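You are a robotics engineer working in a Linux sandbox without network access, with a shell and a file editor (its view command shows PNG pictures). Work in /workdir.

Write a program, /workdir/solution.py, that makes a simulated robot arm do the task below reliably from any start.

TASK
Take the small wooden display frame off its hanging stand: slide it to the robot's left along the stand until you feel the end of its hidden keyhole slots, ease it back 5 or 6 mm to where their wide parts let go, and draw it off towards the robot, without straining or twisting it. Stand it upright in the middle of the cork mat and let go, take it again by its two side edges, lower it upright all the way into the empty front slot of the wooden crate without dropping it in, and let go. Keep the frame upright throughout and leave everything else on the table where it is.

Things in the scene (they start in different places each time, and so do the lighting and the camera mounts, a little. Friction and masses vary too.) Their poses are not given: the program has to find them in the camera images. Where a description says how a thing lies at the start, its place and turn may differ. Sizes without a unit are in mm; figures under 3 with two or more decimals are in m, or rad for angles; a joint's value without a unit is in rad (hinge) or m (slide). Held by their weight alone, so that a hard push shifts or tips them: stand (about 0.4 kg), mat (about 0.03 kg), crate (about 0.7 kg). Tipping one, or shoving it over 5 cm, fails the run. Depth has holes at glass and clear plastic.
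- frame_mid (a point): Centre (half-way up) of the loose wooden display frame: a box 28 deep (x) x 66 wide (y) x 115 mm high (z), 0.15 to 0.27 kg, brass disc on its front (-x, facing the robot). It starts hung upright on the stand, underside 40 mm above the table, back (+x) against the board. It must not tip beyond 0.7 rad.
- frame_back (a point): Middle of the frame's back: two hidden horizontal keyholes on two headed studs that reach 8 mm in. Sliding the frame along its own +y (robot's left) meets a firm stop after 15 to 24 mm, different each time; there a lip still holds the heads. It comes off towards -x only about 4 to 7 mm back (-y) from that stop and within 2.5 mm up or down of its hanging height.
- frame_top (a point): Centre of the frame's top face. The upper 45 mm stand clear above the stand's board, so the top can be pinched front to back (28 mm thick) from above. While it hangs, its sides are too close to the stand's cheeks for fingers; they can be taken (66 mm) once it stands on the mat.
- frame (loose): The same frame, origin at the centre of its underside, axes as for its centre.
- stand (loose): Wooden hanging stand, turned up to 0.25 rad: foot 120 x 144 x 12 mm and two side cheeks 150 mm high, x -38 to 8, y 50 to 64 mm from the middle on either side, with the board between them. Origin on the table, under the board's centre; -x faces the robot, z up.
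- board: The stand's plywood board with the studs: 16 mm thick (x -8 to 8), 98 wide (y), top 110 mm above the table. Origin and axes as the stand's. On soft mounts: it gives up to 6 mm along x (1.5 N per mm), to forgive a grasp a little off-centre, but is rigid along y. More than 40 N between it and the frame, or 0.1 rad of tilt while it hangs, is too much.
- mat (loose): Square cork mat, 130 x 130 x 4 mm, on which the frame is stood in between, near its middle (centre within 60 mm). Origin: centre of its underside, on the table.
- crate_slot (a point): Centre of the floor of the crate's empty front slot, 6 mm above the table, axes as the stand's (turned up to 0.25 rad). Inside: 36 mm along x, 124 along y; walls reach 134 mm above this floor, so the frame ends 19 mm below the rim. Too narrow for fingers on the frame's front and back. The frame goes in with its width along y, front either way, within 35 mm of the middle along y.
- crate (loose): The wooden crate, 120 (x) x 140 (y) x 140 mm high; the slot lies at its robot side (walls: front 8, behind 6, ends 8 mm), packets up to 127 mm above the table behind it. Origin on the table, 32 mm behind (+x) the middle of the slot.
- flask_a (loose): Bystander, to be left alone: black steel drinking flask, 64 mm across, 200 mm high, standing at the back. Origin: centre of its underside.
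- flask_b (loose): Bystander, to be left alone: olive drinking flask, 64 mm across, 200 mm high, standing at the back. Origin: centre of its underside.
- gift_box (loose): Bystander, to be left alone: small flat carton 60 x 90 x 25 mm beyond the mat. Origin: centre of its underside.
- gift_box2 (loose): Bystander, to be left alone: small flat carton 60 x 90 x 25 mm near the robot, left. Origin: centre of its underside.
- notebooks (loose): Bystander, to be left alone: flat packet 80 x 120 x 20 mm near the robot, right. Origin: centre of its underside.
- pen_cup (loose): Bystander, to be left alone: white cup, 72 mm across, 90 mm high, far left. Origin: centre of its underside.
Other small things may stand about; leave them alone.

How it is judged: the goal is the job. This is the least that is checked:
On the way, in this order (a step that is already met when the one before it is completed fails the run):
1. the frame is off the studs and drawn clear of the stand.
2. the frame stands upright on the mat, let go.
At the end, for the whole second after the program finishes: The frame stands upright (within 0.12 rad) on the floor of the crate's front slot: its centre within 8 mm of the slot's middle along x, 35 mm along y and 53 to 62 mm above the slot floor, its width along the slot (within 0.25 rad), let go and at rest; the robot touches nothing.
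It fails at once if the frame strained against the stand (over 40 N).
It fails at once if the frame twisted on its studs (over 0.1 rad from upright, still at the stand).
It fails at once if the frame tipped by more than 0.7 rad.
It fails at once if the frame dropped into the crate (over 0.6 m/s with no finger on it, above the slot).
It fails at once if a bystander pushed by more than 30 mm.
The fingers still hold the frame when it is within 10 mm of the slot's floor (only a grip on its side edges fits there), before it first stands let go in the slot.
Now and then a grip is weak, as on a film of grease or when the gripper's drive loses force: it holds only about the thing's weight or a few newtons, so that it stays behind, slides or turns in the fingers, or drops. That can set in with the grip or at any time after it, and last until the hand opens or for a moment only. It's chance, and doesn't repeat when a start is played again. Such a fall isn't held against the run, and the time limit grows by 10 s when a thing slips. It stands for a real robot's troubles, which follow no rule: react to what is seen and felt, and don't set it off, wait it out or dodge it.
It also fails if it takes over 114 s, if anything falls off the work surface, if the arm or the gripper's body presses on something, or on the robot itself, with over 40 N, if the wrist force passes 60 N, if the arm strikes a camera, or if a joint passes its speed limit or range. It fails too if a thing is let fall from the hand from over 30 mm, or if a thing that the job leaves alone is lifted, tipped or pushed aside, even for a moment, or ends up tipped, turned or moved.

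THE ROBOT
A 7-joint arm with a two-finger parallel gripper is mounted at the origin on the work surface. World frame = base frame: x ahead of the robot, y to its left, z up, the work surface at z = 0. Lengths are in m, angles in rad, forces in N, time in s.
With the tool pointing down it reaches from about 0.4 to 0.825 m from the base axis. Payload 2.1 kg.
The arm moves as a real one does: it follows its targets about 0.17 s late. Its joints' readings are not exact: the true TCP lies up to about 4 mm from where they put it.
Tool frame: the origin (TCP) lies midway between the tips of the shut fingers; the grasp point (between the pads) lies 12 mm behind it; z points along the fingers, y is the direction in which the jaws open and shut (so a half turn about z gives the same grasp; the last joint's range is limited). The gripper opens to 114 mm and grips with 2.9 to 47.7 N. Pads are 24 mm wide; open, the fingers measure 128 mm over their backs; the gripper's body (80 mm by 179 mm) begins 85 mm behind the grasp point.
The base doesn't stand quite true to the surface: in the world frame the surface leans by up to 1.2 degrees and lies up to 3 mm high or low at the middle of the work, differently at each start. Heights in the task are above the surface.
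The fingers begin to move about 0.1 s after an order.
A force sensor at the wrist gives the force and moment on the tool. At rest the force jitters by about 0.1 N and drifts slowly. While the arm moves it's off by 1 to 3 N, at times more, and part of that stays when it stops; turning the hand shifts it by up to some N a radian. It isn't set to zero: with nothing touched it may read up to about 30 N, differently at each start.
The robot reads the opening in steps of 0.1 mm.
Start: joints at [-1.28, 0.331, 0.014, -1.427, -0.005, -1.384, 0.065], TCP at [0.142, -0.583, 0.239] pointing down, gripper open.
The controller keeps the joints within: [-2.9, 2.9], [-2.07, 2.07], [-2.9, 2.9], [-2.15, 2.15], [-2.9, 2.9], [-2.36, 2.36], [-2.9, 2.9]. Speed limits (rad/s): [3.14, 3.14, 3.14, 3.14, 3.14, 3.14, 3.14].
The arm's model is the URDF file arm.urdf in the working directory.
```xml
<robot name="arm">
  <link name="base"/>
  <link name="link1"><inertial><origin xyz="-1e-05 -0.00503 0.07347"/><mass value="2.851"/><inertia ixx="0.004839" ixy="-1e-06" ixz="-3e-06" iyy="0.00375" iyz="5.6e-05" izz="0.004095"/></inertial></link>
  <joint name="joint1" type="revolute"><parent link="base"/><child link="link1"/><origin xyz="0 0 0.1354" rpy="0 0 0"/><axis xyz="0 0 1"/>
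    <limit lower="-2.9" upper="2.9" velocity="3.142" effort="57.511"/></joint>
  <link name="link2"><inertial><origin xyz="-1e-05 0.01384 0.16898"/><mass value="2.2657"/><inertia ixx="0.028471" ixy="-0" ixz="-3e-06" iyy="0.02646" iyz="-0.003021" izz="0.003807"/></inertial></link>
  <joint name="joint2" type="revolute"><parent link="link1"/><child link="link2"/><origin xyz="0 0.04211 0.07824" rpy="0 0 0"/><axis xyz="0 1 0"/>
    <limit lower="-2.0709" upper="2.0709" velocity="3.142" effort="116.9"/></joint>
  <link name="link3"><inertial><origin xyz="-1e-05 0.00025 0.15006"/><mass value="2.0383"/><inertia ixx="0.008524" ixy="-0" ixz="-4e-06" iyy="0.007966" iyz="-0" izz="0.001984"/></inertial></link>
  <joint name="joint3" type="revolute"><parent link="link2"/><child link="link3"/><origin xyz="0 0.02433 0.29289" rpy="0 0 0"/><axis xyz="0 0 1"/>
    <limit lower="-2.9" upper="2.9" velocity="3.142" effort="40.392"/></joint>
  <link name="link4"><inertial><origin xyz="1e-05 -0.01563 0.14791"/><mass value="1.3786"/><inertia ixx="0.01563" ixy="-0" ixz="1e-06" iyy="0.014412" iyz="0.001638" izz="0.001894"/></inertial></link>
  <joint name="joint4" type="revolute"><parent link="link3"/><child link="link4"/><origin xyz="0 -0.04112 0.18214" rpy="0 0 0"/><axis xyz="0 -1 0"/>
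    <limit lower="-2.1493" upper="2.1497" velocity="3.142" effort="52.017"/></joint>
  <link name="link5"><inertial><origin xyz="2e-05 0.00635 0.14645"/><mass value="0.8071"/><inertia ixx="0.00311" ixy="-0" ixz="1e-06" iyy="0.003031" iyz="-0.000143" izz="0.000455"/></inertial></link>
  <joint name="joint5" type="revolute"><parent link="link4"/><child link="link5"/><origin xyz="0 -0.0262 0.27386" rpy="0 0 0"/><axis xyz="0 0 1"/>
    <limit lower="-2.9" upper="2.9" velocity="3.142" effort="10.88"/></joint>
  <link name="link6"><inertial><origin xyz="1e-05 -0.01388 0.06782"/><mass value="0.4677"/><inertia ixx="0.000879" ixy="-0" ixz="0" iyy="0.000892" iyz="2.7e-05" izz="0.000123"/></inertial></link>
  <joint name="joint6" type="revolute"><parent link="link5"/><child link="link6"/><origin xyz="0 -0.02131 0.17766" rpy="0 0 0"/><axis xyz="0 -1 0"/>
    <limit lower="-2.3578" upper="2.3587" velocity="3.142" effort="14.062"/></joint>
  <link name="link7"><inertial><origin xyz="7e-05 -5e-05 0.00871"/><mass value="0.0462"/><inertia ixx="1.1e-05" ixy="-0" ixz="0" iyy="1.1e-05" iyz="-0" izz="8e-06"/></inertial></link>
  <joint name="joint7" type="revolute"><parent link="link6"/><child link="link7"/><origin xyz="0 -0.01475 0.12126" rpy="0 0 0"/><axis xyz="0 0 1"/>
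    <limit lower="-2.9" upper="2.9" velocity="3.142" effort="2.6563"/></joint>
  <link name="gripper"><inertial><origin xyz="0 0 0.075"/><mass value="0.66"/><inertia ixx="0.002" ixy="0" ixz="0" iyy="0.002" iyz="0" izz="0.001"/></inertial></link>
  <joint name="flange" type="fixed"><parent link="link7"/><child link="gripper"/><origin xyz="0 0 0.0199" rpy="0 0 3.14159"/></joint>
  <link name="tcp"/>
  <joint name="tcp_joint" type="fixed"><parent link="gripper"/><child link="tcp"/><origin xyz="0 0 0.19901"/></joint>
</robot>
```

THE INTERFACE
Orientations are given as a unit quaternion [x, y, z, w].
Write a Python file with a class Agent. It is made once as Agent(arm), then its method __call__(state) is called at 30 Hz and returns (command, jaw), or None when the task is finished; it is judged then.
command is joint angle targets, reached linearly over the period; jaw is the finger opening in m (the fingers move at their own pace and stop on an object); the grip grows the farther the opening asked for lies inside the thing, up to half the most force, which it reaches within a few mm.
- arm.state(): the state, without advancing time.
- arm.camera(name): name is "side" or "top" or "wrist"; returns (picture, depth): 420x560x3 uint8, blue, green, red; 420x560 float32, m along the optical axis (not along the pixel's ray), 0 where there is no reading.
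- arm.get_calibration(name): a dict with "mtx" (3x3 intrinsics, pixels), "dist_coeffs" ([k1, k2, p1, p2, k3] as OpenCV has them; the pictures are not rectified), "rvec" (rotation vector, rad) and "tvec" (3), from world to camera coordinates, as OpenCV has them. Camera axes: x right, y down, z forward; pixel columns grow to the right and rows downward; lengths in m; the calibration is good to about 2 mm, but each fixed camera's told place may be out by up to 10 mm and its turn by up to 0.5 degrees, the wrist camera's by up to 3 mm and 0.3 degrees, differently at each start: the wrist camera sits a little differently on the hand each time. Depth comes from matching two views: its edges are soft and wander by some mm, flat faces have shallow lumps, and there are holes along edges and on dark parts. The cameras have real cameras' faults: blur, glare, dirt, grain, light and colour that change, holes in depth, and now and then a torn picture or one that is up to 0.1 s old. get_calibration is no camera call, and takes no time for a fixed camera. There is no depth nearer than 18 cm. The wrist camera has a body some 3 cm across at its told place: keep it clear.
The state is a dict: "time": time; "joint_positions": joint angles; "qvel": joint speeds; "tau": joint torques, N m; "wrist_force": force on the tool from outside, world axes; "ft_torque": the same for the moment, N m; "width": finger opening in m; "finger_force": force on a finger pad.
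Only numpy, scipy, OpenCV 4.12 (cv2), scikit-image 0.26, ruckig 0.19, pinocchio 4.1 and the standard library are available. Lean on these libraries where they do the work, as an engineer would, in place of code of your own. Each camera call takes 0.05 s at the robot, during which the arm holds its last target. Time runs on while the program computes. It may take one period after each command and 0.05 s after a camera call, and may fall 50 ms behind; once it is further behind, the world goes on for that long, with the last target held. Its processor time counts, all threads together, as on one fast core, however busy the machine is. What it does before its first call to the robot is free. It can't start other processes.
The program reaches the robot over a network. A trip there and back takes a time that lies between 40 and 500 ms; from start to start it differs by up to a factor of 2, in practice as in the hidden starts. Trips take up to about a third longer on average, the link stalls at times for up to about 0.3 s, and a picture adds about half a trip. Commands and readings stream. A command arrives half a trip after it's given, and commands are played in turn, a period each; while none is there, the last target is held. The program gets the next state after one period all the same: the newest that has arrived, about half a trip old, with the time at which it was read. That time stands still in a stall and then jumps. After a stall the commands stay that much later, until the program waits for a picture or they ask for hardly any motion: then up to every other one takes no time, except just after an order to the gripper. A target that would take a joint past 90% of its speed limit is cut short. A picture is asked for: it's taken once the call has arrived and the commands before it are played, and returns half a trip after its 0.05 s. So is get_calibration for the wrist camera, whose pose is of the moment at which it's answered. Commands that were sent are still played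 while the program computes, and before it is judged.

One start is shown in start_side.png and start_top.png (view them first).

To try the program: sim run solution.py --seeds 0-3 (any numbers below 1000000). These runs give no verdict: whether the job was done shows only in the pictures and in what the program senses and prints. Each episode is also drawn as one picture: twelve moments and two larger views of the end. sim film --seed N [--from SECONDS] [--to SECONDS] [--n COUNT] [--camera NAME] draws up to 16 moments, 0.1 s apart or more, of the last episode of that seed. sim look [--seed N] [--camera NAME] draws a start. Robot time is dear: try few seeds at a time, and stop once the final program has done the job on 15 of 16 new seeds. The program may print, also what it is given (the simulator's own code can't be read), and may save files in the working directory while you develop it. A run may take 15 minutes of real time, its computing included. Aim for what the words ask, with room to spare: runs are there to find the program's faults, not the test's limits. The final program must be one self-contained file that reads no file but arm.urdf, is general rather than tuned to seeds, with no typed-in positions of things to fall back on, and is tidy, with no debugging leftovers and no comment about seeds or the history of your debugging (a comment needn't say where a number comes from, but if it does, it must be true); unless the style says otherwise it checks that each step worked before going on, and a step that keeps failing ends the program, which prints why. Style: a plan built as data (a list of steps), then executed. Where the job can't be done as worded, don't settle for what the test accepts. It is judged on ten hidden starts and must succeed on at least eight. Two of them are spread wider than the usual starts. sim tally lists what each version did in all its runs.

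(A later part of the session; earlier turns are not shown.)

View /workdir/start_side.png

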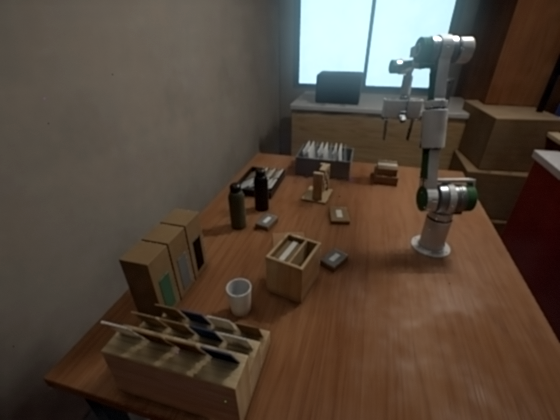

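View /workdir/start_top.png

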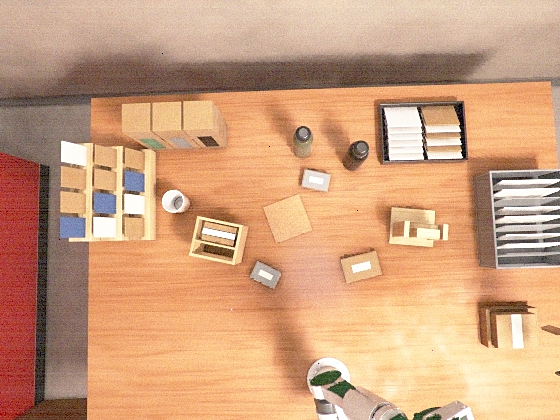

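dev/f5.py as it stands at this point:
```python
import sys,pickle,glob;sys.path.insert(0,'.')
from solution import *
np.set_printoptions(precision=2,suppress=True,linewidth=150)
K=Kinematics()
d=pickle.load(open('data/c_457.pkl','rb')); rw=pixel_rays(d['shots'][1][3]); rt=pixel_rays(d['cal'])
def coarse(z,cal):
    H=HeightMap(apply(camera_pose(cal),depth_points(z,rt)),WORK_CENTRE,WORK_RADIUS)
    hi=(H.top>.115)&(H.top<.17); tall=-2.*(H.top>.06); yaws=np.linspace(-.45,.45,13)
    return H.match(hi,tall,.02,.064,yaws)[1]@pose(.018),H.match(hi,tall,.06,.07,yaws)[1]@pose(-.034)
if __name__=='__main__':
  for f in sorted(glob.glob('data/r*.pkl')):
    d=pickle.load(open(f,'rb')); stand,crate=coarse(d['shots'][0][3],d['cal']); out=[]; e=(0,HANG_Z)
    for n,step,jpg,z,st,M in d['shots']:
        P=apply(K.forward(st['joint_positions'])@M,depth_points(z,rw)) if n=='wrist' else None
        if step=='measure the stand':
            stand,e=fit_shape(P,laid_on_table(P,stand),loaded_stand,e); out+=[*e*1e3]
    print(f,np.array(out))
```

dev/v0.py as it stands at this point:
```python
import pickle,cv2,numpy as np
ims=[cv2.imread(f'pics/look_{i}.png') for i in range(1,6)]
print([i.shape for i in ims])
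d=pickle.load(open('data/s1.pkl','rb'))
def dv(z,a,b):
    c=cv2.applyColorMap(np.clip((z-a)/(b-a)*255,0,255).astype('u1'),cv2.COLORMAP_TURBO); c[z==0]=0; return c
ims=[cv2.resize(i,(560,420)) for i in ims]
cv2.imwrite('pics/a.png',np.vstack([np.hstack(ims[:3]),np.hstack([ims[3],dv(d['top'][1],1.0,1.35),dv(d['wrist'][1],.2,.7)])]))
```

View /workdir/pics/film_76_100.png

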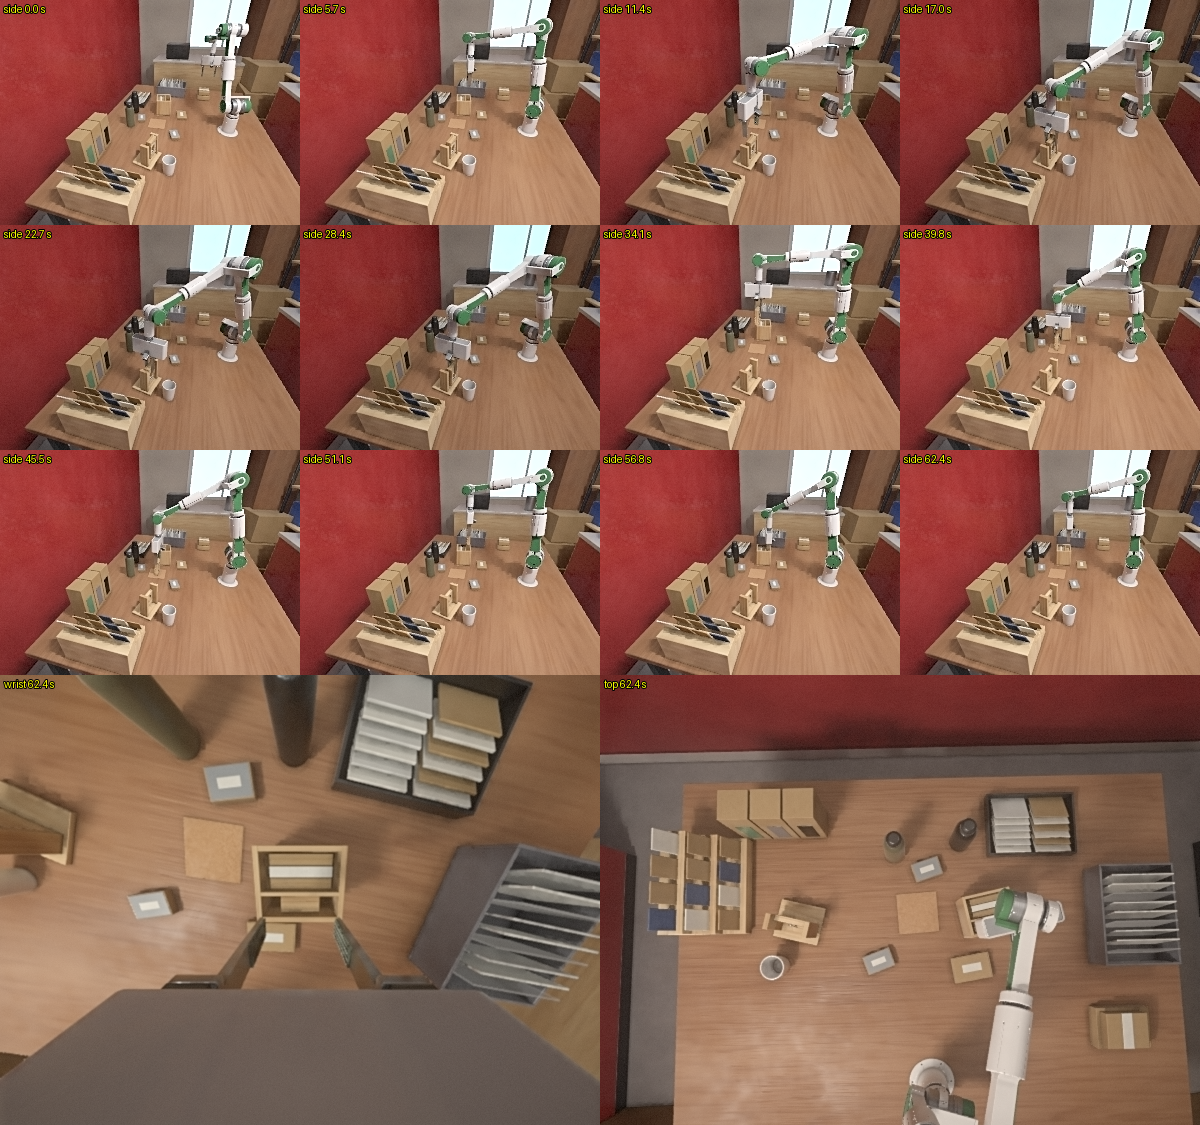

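```bash
cd /workdir && cp solution.py dev/solution_v21.py; sim run solution.py --seeds 200-203; sim tally | tail -1
```

```text
seed 200: ran (69.17 s, 0.83 s of it while the program computed)
  peaks (forces smoothed over 0.04 s; joint_speed as a share of its limit): {'wrist_N': 9.79, 'joint_speed': 0.72}
  printed:
     28.3 s  slide it to the stop: met it after 22.4 mm
     30.9 s  ease it back: by 6.0 mm
     48.5 s  see it stand there: 1 mm from the middle
     64.8 s  lower it into the slot: felt the floor +0.0 mm from where expected
     67.7 s  let go: it stands at x -0.2, y -0.6 mm from the slot's middle
     67.7 s  done
seed 201: ran (63.16 s, 0.94 s of it while the program computed)
  peaks (forces smoothed over 0.04 s; joint_speed as a share of its limit): {'wrist_N': 9.69, 'joint_speed': 0.71}
  printed:
     26.0 s  slide it to the stop: met it after 21.3 mm
     28.1 s  ease it back: by 5.0 mm
     43.5 s  see it stand there: 1 mm from the middle
     59.0 s  lower it into the slot: felt the floor +0.1 mm from where expected
     61.8 s  let go: it stands at x -0.4, y -0.2 mm from the slot's middle
     61.8 s  done
seed 202: ran (94.09 s, 0.85 s of it while the program computed)
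  peaks (forces smoothed over 0.04 s; joint_speed as a share of its limit): {'wrist_N': 6.34, 'joint_speed': 0.72}
  printed:
     24.6 s  could not slide it to the stop: the frame has moved in the fingers
     29.0 s  could not slide it to the stop: the grip went weak
     37.9 s  slide it to the stop: met it after 23.1 mm
     51.0 s  could not ease it back: the frame does not follow the fingers back
     58.5 s  slide it to the stop: met it after 20.9 mm
     60.7 s  ease it back: by 5.8 mm
     63.0 s  could not draw it off: the studs still hold the frame
     68.3 s  slide it to the stop: met it after 19.1 mm
     70.3 s  ease it back: by 5.5 mm
     72.7 s  could not draw it off: the studs still hold the frame
     77.7 s  slide it to the stop: met it after 17.4 mm
     80.3 s  ease it back: by 5.5 mm
     82.7 s  could not draw it off: the studs still hold the frame
     87.7 s  slide it to the stop: met it after 17.8 mm
     90.3 s  ease it back: by 5.0 mm
     92.6 s  could not draw it off: the studs still hold the frame
     92.6 s  giving up: 'draw it off' keeps failing
seed 203: ran (63.5 s, 0.88 s of it while the program computed)
  peaks (forces smoothed over 0.04 s; joint_speed as a share of its limit): {'wrist_N': 10.17, 'joint_speed': 0.71}
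  printed:
     25.3 s  slide it to the stop: met it after 23.6 mm
     27.9 s  ease it back: by 5.6 mm
     43.3 s  see it stand there: 0 mm from the middle
     59.5 s  lower it into the slot: felt the floor +0.2 mm from where expected
     62.1 s  let go: it stands at x -0.3, y -0.4 mm from the slot's middle
     62.1 s  done
seed 200 drawn, picture: /workdir/pics/film_81_200.png
seed 201 drawn, picture: /workdir/pics/film_81_201.png
seed 202 drawn, picture: /workdir/pics/film_81_202.png
seed 203 drawn, picture: /workdir/pics/film_81_203.png
4 run
version 21, solution.py as it stands: 6 runs, on seeds 100,102,200-203; peak wrist force 10 N, highest fall 0 mm, largest shift of a thing to be left alone 0 mm
```

```bash
cd /workdir && sim film --seed 202 --from 17 --to 62 --n 16 --camera wrist; cat dev/logwrap.py; cat dev/inject.py
```

View /workdir/pics/film_81_202.png

```text
picture: /workdir/pics/part_16_202.png

import numpy as _np; _np.set_printoptions(precision=3,suppress=True,linewidth=200,legacy="1.25")
import pickle as _pk, time as _tm
_Inner=Agent
class _Arm:
    def __init__(s,arm,owner): s.arm=arm; s.o=owner
    def state(s): return s.arm.state()
    def get_calibration(s,n): return s.arm.get_calibration(n)
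    def camera(s,n):
        im=s.arm.camera(n); st=s.arm.state(); a=getattr(s.o,'a',None)
        s.o.shots.append((n,a.step if a else '',cv2.imencode('.jpg',im[0])[1],im[1],st,s.o.rob().mount.copy() if a else None))
        if s.o.key is None: s.o.key=int(abs(float(im[1][200:220,200:300].sum()))*1000)%100000
        return im
class Agent:
    def __init__(s,arm):
        s.shots=[];s.log=[];s.key=None; s.a=_Inner(_Arm(arm,s)); s.cal=arm.get_calibration('top')
    def rob(s): return getattr(s.a,'r',None) or s.a.robot
    def __call__(s,st):
        try: r=s.a(st)
        except Exception:
            import traceback; print(traceback.format_exc()); r=None
        if r is None or st['time']>112 and not getattr(s,'saved',0):
            s.saved=1
            name='data/r%05d.pkl'%s.key; print('LOG',name,'t',st['time'])
            _pk.dump(dict(log=s.log,shots=s.shots,cal=s.cal),open(name,'wb'))
        if r is not None: s.log.append((st,r,s.a.step))
        return r

_call=Agent.__call__
def _inj(s,st):
    r=_call(s,st)
    if r is None: return r
    if not hasattr(s,'plan'): s.plan=list(FAULTS); s.n=0; s.last=None; s.left=0
    s.n=s.n+1 if s.a.step==s.last else 0; s.last=s.a.step
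    if s.plan and s.plan[0][0]==s.a.step and s.n>=s.plan[0][1]*30:
        _,_,kind=s.plan.pop(0); print('INJECT',kind,s.a.step,st['time'])
        if kind=='drop': s.left=12; s.w=st['width']+.003
        if kind=='weak': s.left=-45 if "ease" in s.a.step else -20; s.rob().weak=lambda: True
    if s.left>0: s.left-=1; return r[0],s.w
    if s.left<0:
        s.left+=1
        if s.left==0: del s.rob().weak
    return r
Agent.__call__=_inj
```

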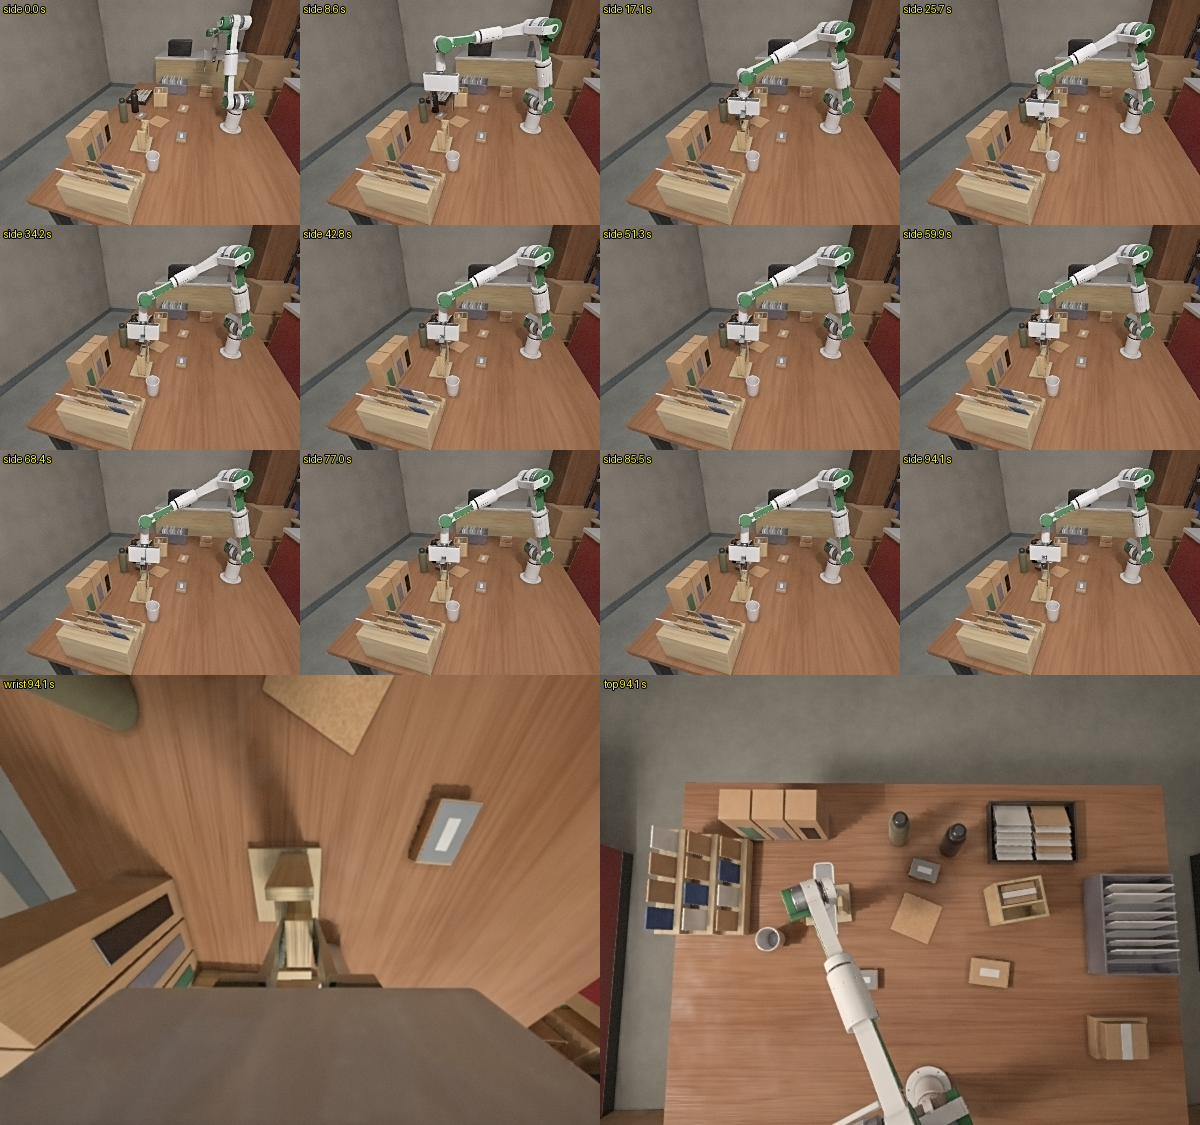

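View /workdir/pics/part_16_202.png

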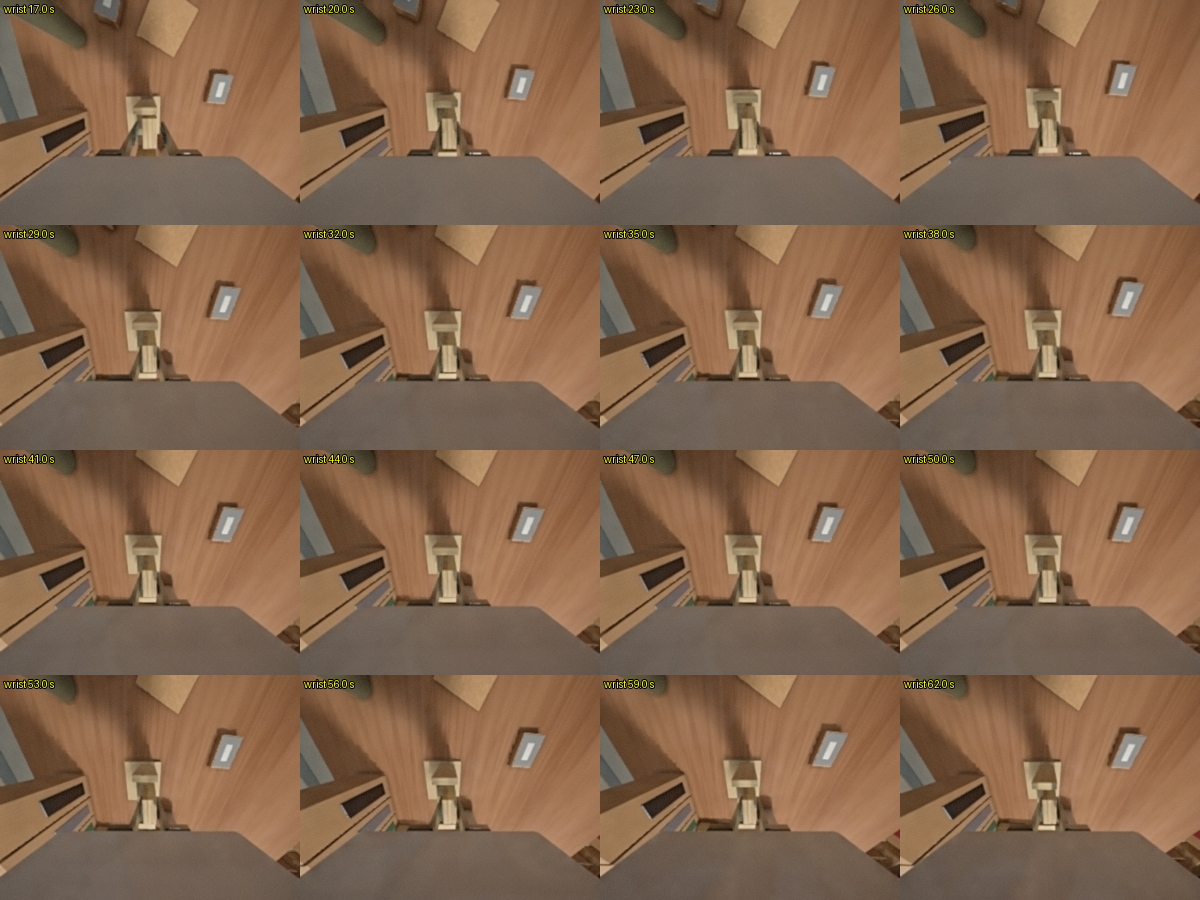

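```bash
cd /workdir && cat > dev/zoom.py <<'E'
import sys,subprocess,cv2,numpy as np
seed,cam=sys.argv[1:3]; ts=list(map(float,sys.argv[3:])); ims=[]
for a,b in zip(ts[::2],ts[1::2]):
    o=subprocess.run(f'sim film --seed {seed} --from {a} --to {b} --n 2 --camera {cam}',shell=True,capture_output=True,text=True).stdout
    im=cv2.imread(o.split()[-1]); 
    for t,h in zip((a,b),(im[:450,:600],im[:450,600:1200])):
        cv2.imwrite(f'pics/z_{cam}_{t:05.1f}.png',h)
        c=h[160:330,235:365] if cam=='wrist' else h[200:370,225:355]
        ims.append(cv2.putText(cv2.resize(c,None,fx=2.6,fy=2.6,interpolation=cv2.INTER_CUBIC),str(t),(3,20),0,.7,(0,255,255),2))
while len(ims)%5: ims.append(ims[0]*0)
cv2.imwrite('pics/a.png',np.vstack([np.hstack(ims[i:i+5]) for i in range(0,len(ims),5)]))
E
python dev/zoom.py 202 wrist 20 24.6 28.5 33 37.9 41 45 51 53.5 55 58.5 60.7 68.3 93
```

View /workdir/pics/a.png

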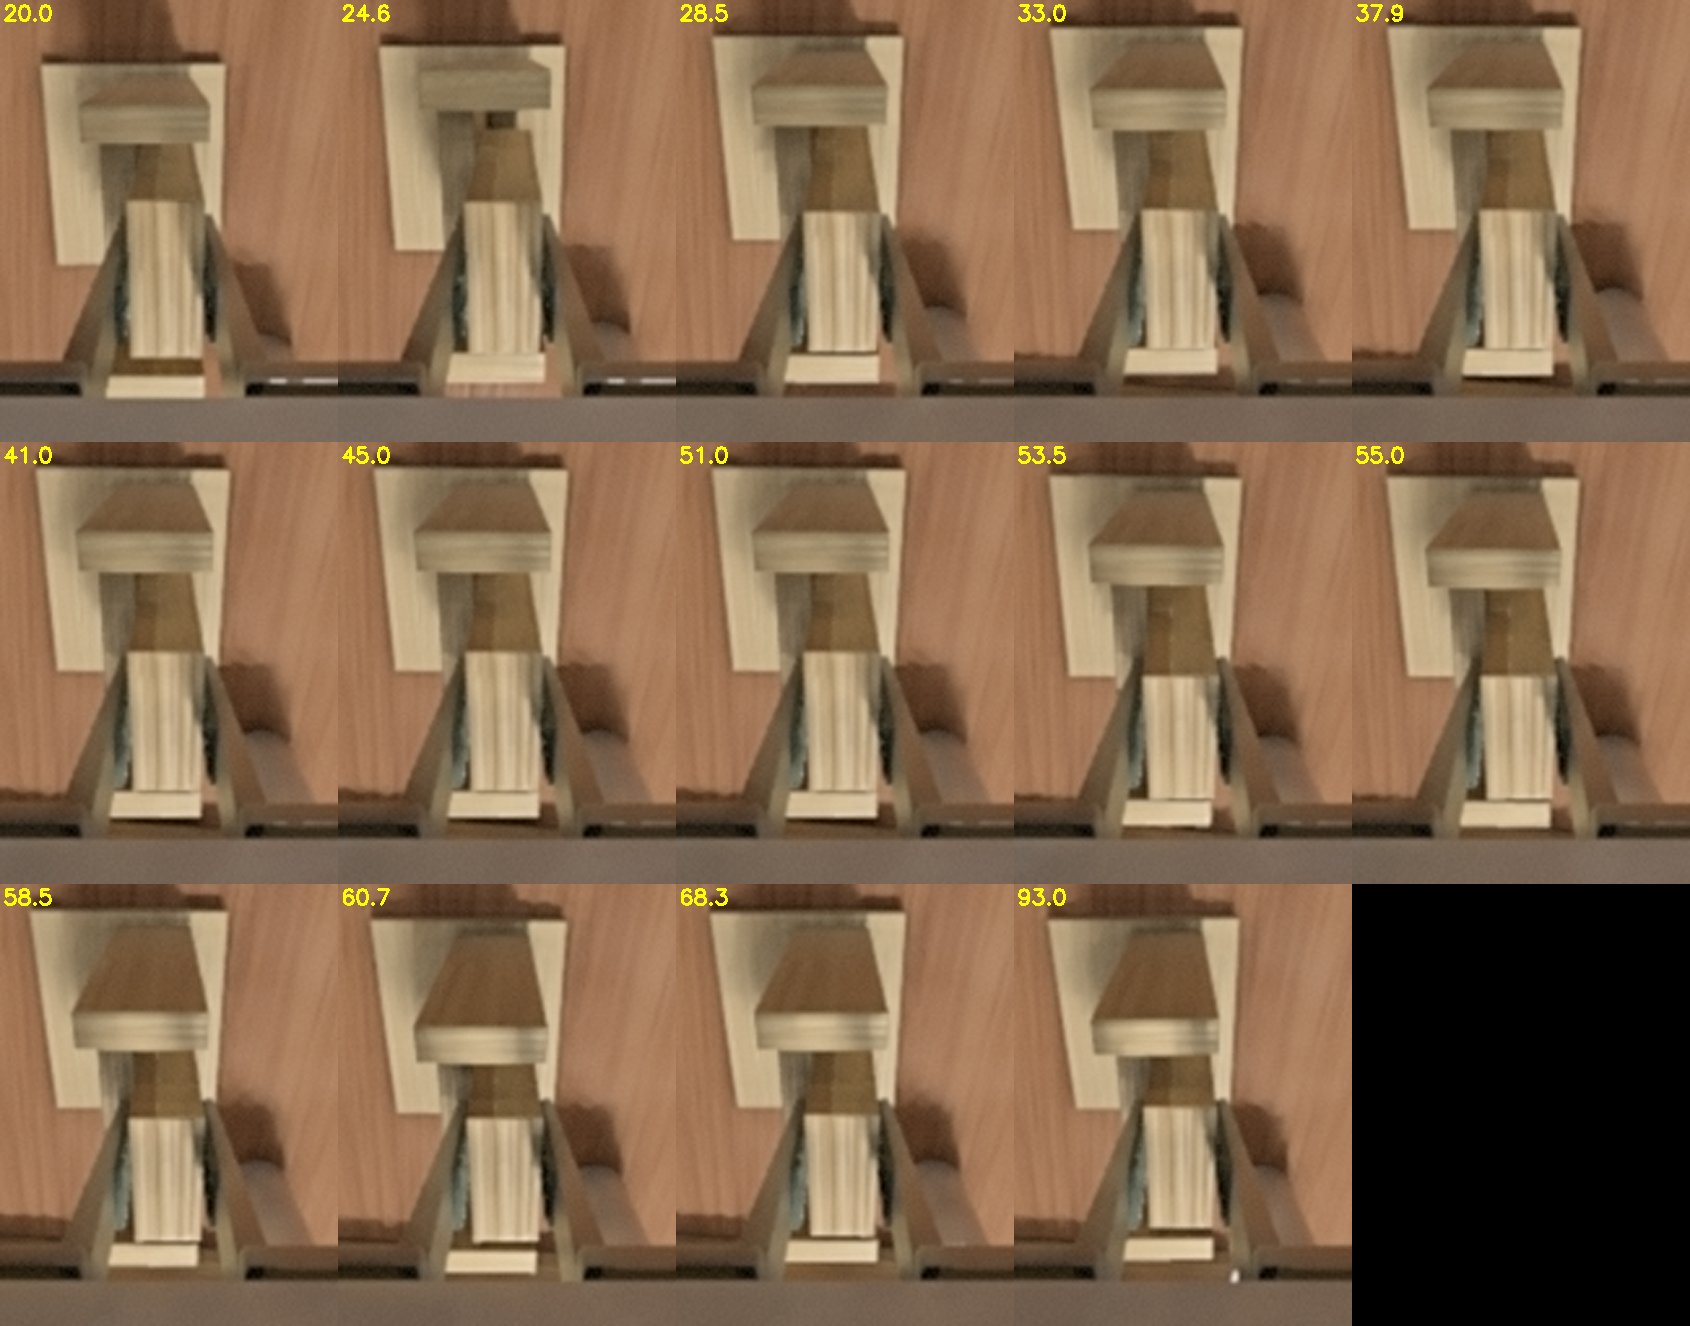

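```bash
cd /workdir && python dev/zoom.py 202 wrist 22 23.5 25.5 26.5 27.5 29.5 30.5 31.5 35 36.5 39 40 42.5 43.5 47 49 52 52.8 56 57 62 63 65 66 ; cat > dev/track.py <<'E'
import sys;sys.path.insert(0,'dev')
import glob,cv2,numpy as np,pickle
from f5 import *
d=pickle.load(open('data/r61378.pkl','rb'))
mount=d['shots'][1][5]
print(mount.round(3))
# intrinsics from the rays
r=rw; 
from scipy.ndimage import map_coordinates
def ray(p): 
    p=np.asarray(p,float)*560/600
    return np.stack([map_coordinates(r[...,k],[p[:,1],p[:,0]],order=1) for k in (0,1)],1)
fs=sorted(glob.glob('pics/z_wrist_*.png'))
g=lambda f:cv2.cvtColor(cv2.imread(f),cv2.COLOR_BGR2GRAY)
ref=g(fs[0]); C0=hand(HANG_X,0,.12,-QUARTER)@mount
mask=np.zeros_like(ref); mask[5:290,370:595]=255; mask[5:170,215:400]=255
mask[120:210,400:480]=0
cl=cv2.createCLAHE(4,(6,6))
p0=cv2.goodFeaturesToTrack(cl.apply(ref),300,.005,7,mask=mask)
def onz(C,p,z):
    v=np.c_[ray(p),np.ones(len(p))]@C[:3,:3].T; return C[:3,3]+v*((z-C[2,3])/v[:,2])[:,None]
W=onz(C0,p0[:,0],0)
# stand features
st=np.float32([[[235+42/2.6,160+65/2.6]],[[235+224/2.6,160+65/2.6]],[[235+82/2.6,160+141/2.6]],[[235+208/2.6,160+141/2.6]]])
prev=ref;p=p0.copy();ok=np.ones(len(p),bool)
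for f in fs:
    im=g(f); p,s,_=cv2.calcOpticalFlowPyrLK(cl.apply(prev),cl.apply(im),p,None,winSize=(25,25),maxLevel=3); ok&=(s[:,0]>0)&(p[:,0]>2).all(1)&(p[:,0,0]<597)&(p[:,0,1]<300)
    st,_,_=cv2.calcOpticalFlowPyrLK(prev,im,st,None,winSize=(11,11),maxLevel=2); prev=im
    _,rv,tv,inl=cv2.solvePnPRansac(W[ok],ray(p[ok,0]),np.eye(3),None,reprojectionError=.004)
    C=camera_pose(dict(rvec=rv,tvec=tv)); H=C@inv(mount)
    print(f[-9:-4],len(inl),'tcp',(H[:3,3]*1e3).round(1),'toolz',H[:3,2].round(3)[:2],'foot',(onz(C,st[:2,0],.012)[:,:2]*1e3).round(1).ravel(),'cheek',(onz(C,st[2:,0],.15)[:,:2].mean(0)*1e3).round(1))
E
python dev/track.py
```

```text
[[ 0.   -0.96 -0.27  0.08]
 [ 1.    0.    0.   -0.  ]
 [-0.   -0.27  0.96 -0.18]
 [ 0.    0.    0.    1.  ]]
020.0 300 tcp [-23.  -0. 120.] toolz [-0.  0.] foot [ 20.1 -37.1 -42.3 -37. ] cheek [-18.8 -44.8]
022.0 36 tcp [-22.5  12.  108. ] toolz [-0.02 -0.07] foot [ 17.8 -36.2 -42.6 -36.9] cheek [-17.2 -34.6]
023.5 79 tcp [-23.9   7.7 113.9] toolz [-0.01 -0.01] foot [ 17.7 -36.2 -43.8 -36.9] cheek [-18.3 -42.7]
024.6 52 tcp [-25.8  15.5 107.1] toolz [-0.01 -0.06] foot [ 15.3 -33.4 -45.2 -35. ] cheek [-19.4 -35.8]
025.5 44 tcp [-23.9   9.5 110.8] toolz [-0.02 -0.01] foot [ 16.3 -36.8 -44.3 -37.9] cheek [-17.9 -43.8]
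026.5 49 tcp [-23.9   9.2 111. ] toolz [-0.02 -0.01] foot [ 16.3 -36.5 -44.4 -37.6] cheek [-18.1 -43.6]
027.5 32 tcp [-26.1  -2.3 121.1] toolz [0.01 0.07] foot [ 19.  -39.8 -43.8 -40.3] cheek [-21.5 -55.5]
028.5 15 tcp [-26.2   9.6 105.8] toolz [-0.01  0.05] foot [ 15.8 -32.7 -44.2 -34.6] cheek [-19.2 -47.8]
029.5 14 tcp [-25.2   9.1  89.2] toolz [-0.07  0.07] foot [ 10.6 -35.6 -45.6 -37.2] cheek [-14.6 -53.8]
030.5 12 tcp [-25.5   9.2  89.5] toolz [-0.07  0.07] foot [ 10.6 -35.4 -45.7 -37.2] cheek [-15.1 -53.6]
031.5 10 tcp [-22.6  -5.9 101. ] toolz [-0.06  0.15] foot [ 14.4 -42.8 -44.  -43.5] cheek [-13.9 -70.5]
033.0 5 tcp [-39.1   6.4  71.1] toolz [-0.01  0.13] foot [  0.8 -39.4 -51.2 -43.4] cheek [-30.6 -66.9]
035.0 6 tcp [-22.4   8.9  90.6] toolz [-0.09  0.13] foot [ 11.7 -33.2 -44.8 -35.3] cheek [-10.1 -58.9]
036.5 11 tcp [-24.6 -11.4 120. ] toolz [0.01 0.2 ] foot [ 20.5 -41.6 -42.6 -41.6] cheek [-20.1 -72. ]
037.9 11 tcp [-24.6 -11.4 120. ] toolz [0.01 0.2 ] foot [ 20.5 -41.6 -42.6 -41.6] cheek [-20.1 -72. ]
039.0 10 tcp [-25.2 -11.8 121.8] toolz [0.02 0.2 ] foot [ 21.  -40.9 -42.5 -41.1] cheek [-20.7 -71.7]
040.0 7 tcp [-19.  -12.  110.7] toolz [-0.04  0.21] foot [ 19.8 -43.8 -40.7 -43.7] cheek [-12.1 -77.4]
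041.0 7 tcp [-19.  -12.  110.7] toolz [-0.04  0.21] foot [ 19.8 -43.8 -40.7 -43.7] cheek [-12.1 -77.4]
042.5 9 tcp [-25.2 -11.2 121.4] toolz [0.02 0.2 ] foot [ 21.  -40.8 -42.4 -41. ] cheek [-20.7 -70.9]
043.5 7 tcp [-19.  -12.  110.7] toolz [-0.04  0.21] foot [ 19.8 -43.9 -40.7 -43.7] cheek [-12.  -77.4]
045.0 7 tcp [-19.  -12.  110.7] toolz [-0.04  0.21] foot [ 19.8 -43.9 -40.7 -43.7] cheek [-12.  -77.4]
Traceback (most recent call last):
  File "/workdir/dev/track.py", line 31, in <module>
    print(f[-9:-4],len(inl),'tcp',(H[:3,3]*1e3).round(1),'toolz',H[:3,2].round(3)[:2],'foot',(onz(C,st[:2,0],.012)[:,:2]*1e3).round(1).ravel(),'cheek',(onz(C,st[2:,0],.15)[:,:2].mean(0)*1e3).round(1))
                   ~~~^^^^^
TypeError: object of type 'NoneType' has no len()
```

```bash
cd /workdir && cat > dev/track2.py <<'E'
import glob,cv2,numpy as np
fs=sorted(glob.glob('pics/z_wrist_*.png'))
g=lambda f:cv2.cvtColor(cv2.imread(f),cv2.COLOR_BGR2GRAY)
im=g(fs[0])
print(im.shape)
P=np.float32([[[440,178]],[[235+42/2.6,160+65/2.6]],[[235+82/2.6,160+141/2.6]],[[235+128/2.6,160+201/2.6]],[[345,110]]])
prev=im
for f in fs:
    im=g(f); P,_,_=cv2.calcOpticalFlowPyrLK(prev,im,P,None,winSize=(21,21),maxLevel=3); prev=im
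    print(f[-9:-4],P[:,0].round(1).ravel())
cv2.imwrite('pics/a.png',np.vstack([np.hstack([cv2.imread(f'pics/z_wrist_{t:05.1f}.png') for t in r]) for r in ((20,24.6,28.5),(37.9,51,68.3))]))
E
python dev/track2.py
```

View /workdir/pics/a.png

```text
(450, 600)
020.0 [440.  178.  251.2 185.  266.5 214.2 284.2 237.3 345.  110. ]
022.0 [441.1 174.3 251.1 181.6 265.8 208.4 284.3 237.2 345.6 105.7]
023.5 [441.2 172.  250.6 179.4 265.1 204.3 284.3 237.3 345.4 103. ]
024.6 [442.2 170.5 251.1 178.  265.2 201.5 284.4 237.7 346.1 101.1]
025.5 [442.9 169.  251.4 176.3 266.1 201.2 285.4 237.4 346.8  99.2]
026.5 [442.7 169.4 251.4 177.1 266.4 202.4 284.3 238.7 346.5  99.8]
027.5 [444.2 169.  250.5 176.2 266.6 206.3 284.4 241.9 347.6  96.6]
028.5 [446.  167.5 249.5 174.3 267.2 209.2 284.3 241.8 349.2  91.4]
029.5 [446.7 166.9 249.2 173.5 267.8 211.  284.8 241.1 349.8  89.2]
030.5 [446.8 166.8 249.3 173.4 267.7 210.6 284.3 241.1 349.9  89.1]
031.5 [447.5 166.7 248.8 173.  267.8 212.9 284.2 241.1 350.4  87.4]
033.0 [448.2 164.3 249.3 170.9 268.6 211.  284.4 241.  351.3  84. ]
035.0 [449.3 164.2 249.8 171.  268.7 210.2 284.3 241.2 351.9  83.9]
036.5 [450.8 160.1 249.2 170.3 268.1 210.5 284.2 241.2 352.7  78.1]
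037.9 [450.8 160.1 249.2 170.3 268.1 210.5 284.2 241.2 352.7  78.1]
039.0 [451.  160.6 249.4 170.2 268.3 210.9 284.2 241.2 353.3  78.1]
040.0 [451.1 160.8 249.4 170.1 268.4 211.  284.3 241.2 353.6  78.1]
041.0 [451.1 160.8 249.4 170.1 268.4 211.  284.3 241.2 353.6  78.1]
042.5 [451.1 160.8 249.4 170.1 268.4 211.  284.3 241.2 353.6  78.1]
043.5 [451.1 160.8 249.4 170.1 268.4 211.  284.3 241.2 353.6  78.1]
045.0 [451.1 160.8 249.4 170.1 268.4 211.  284.3 241.2 353.6  78.1]
047.0 [451.1 160.8 249.4 170.1 268.4 211.  284.3 241.2 353.6  78.1]
049.0 [451.2 160.8 249.4 170.1 268.4 211.1 284.3 241.2 353.8  78. ]
051.0 [451.2 160.8 249.4 170.1 268.4 211.1 284.3 241.2 353.8  78. ]
052.0 [448.7 164.7 248.6 173.1 267.8 215.7 283.4 250.3 352.3  82.9]
052.8 [449.2 164.9 249.1 173.2 268.1 215.6 284.5 250.4 352.8  83. ]
053.5 [449.2 165.  249.1 173.2 268.1 215.6 284.5 250.5 352.8  83. ]
055.0 [449.3 164.3 248.8 173.6 268.2 217.  284.5 250.5 352.3  82.3]
056.0 [451.2 162.8 248.  172.5 268.4 220.5 284.5 250.4 353.6  77.5]
057.0 [452.1 162.  246.9 172.7 268.4 225.6 284.7 250.6 353.7  74.3]
058.5 [454.1 160.9 247.2 170.3 268.8 224.5 284.7 250.5 356.2  70.2]
060.7 [452.8 165.1 248.2 173.8 269.8 229.6 284.8 250.6 356.1  76.5]
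062.0 [451.2 165.2 247.7 173.7 269.3 229.6 284.7 250.6 354.1  76.4]
063.0 [449.7 164.8 247.5 173.4 269.3 229.1 284.7 250.6 352.4  76. ]
065.0 [451.8 164.5 248.2 173.4 269.9 228.6 284.7 250.5 354.6  75.6]
066.0 [453.4 165.  249.7 173.2 271.7 228.4 284.9 249.1 356.7  76.1]
068.3 [451.7 162.3 248.6 171.2 270.8 224.8 284.6 249.1 355.1  73.5]
093.0 [443.5 168.6 248.7 173.8 270.8 227.  285.2 246.3 349.3  85. ]
```

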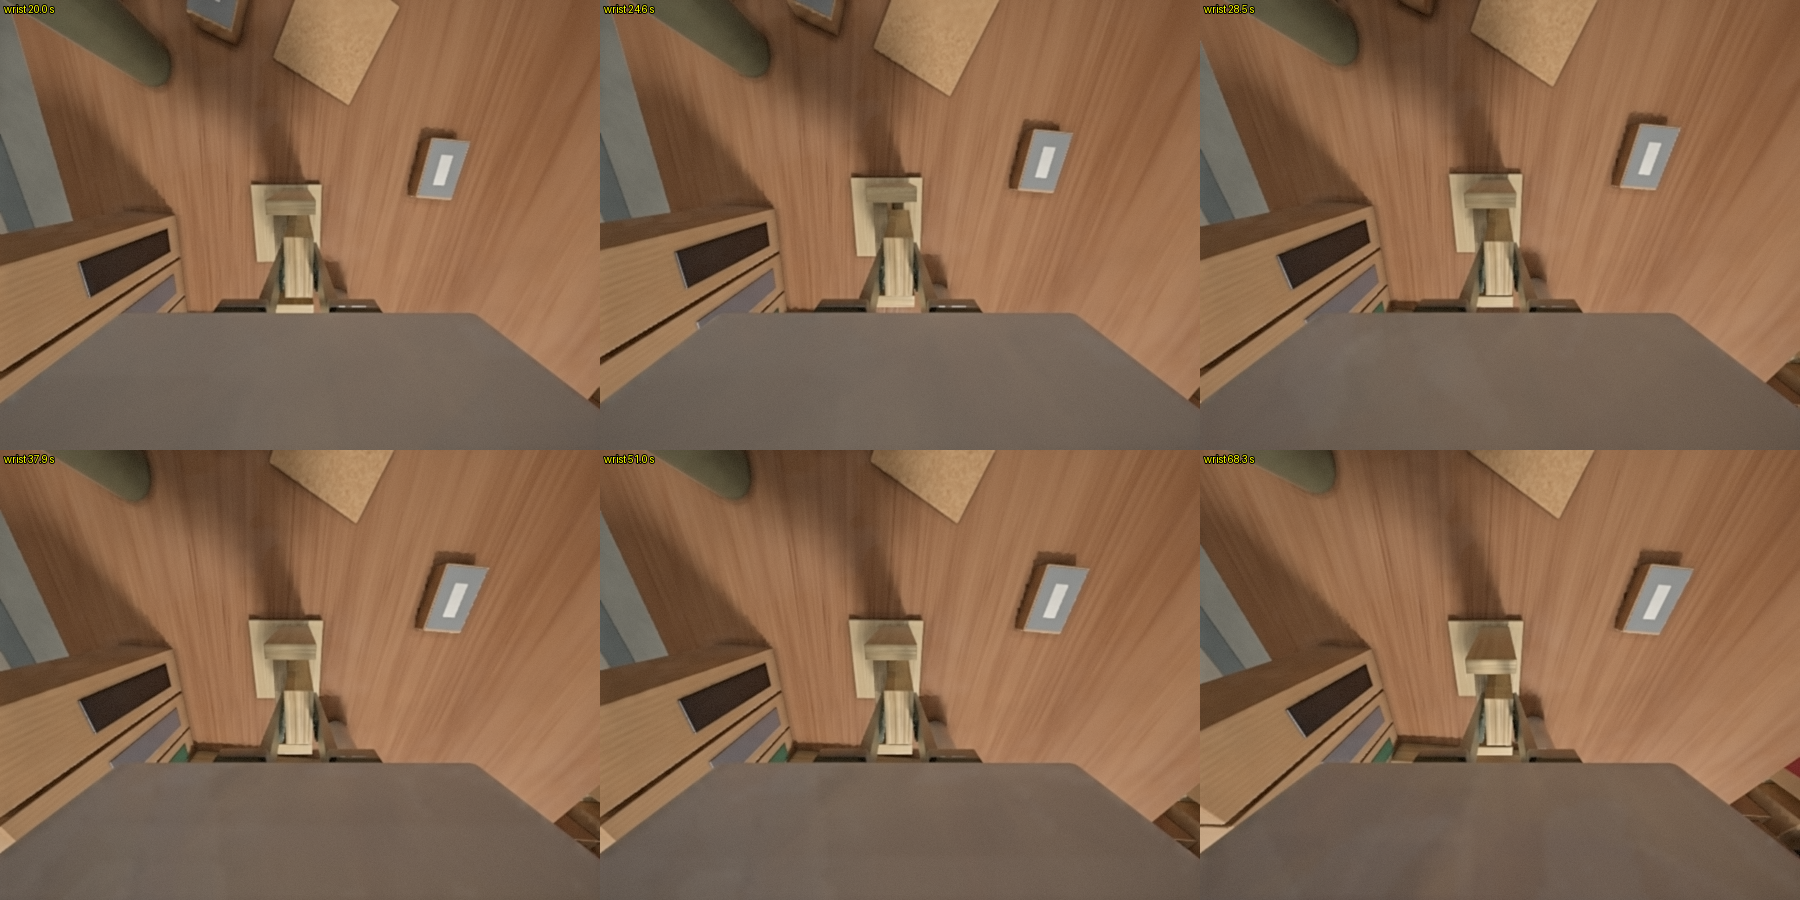

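```bash
cd /workdir && python - <<'E'
import sys;sys.path.insert(0,'dev')
from f5 import *
print(rw[210,280],rw[200,280],rw[220,280],rw[210,290],rw[160,280],rw[0,0])
E
python dev/zoom.py 202 wrist 20.5 21 21.5 22 22.5 23 23.3 23.6 23.9 24.2 24.6 25 25.5 26 26.5 27 27.5 28 28.5 29
```

View /workdir/pics/a.png

```text
[0. 0. 1.] [ 0.   -0.03  1.  ] [0.   0.03 1.  ] [0.03 0.   1.  ] [ 0.   -0.16  1.  ] [-1.82 -1.36  1.  ]
```

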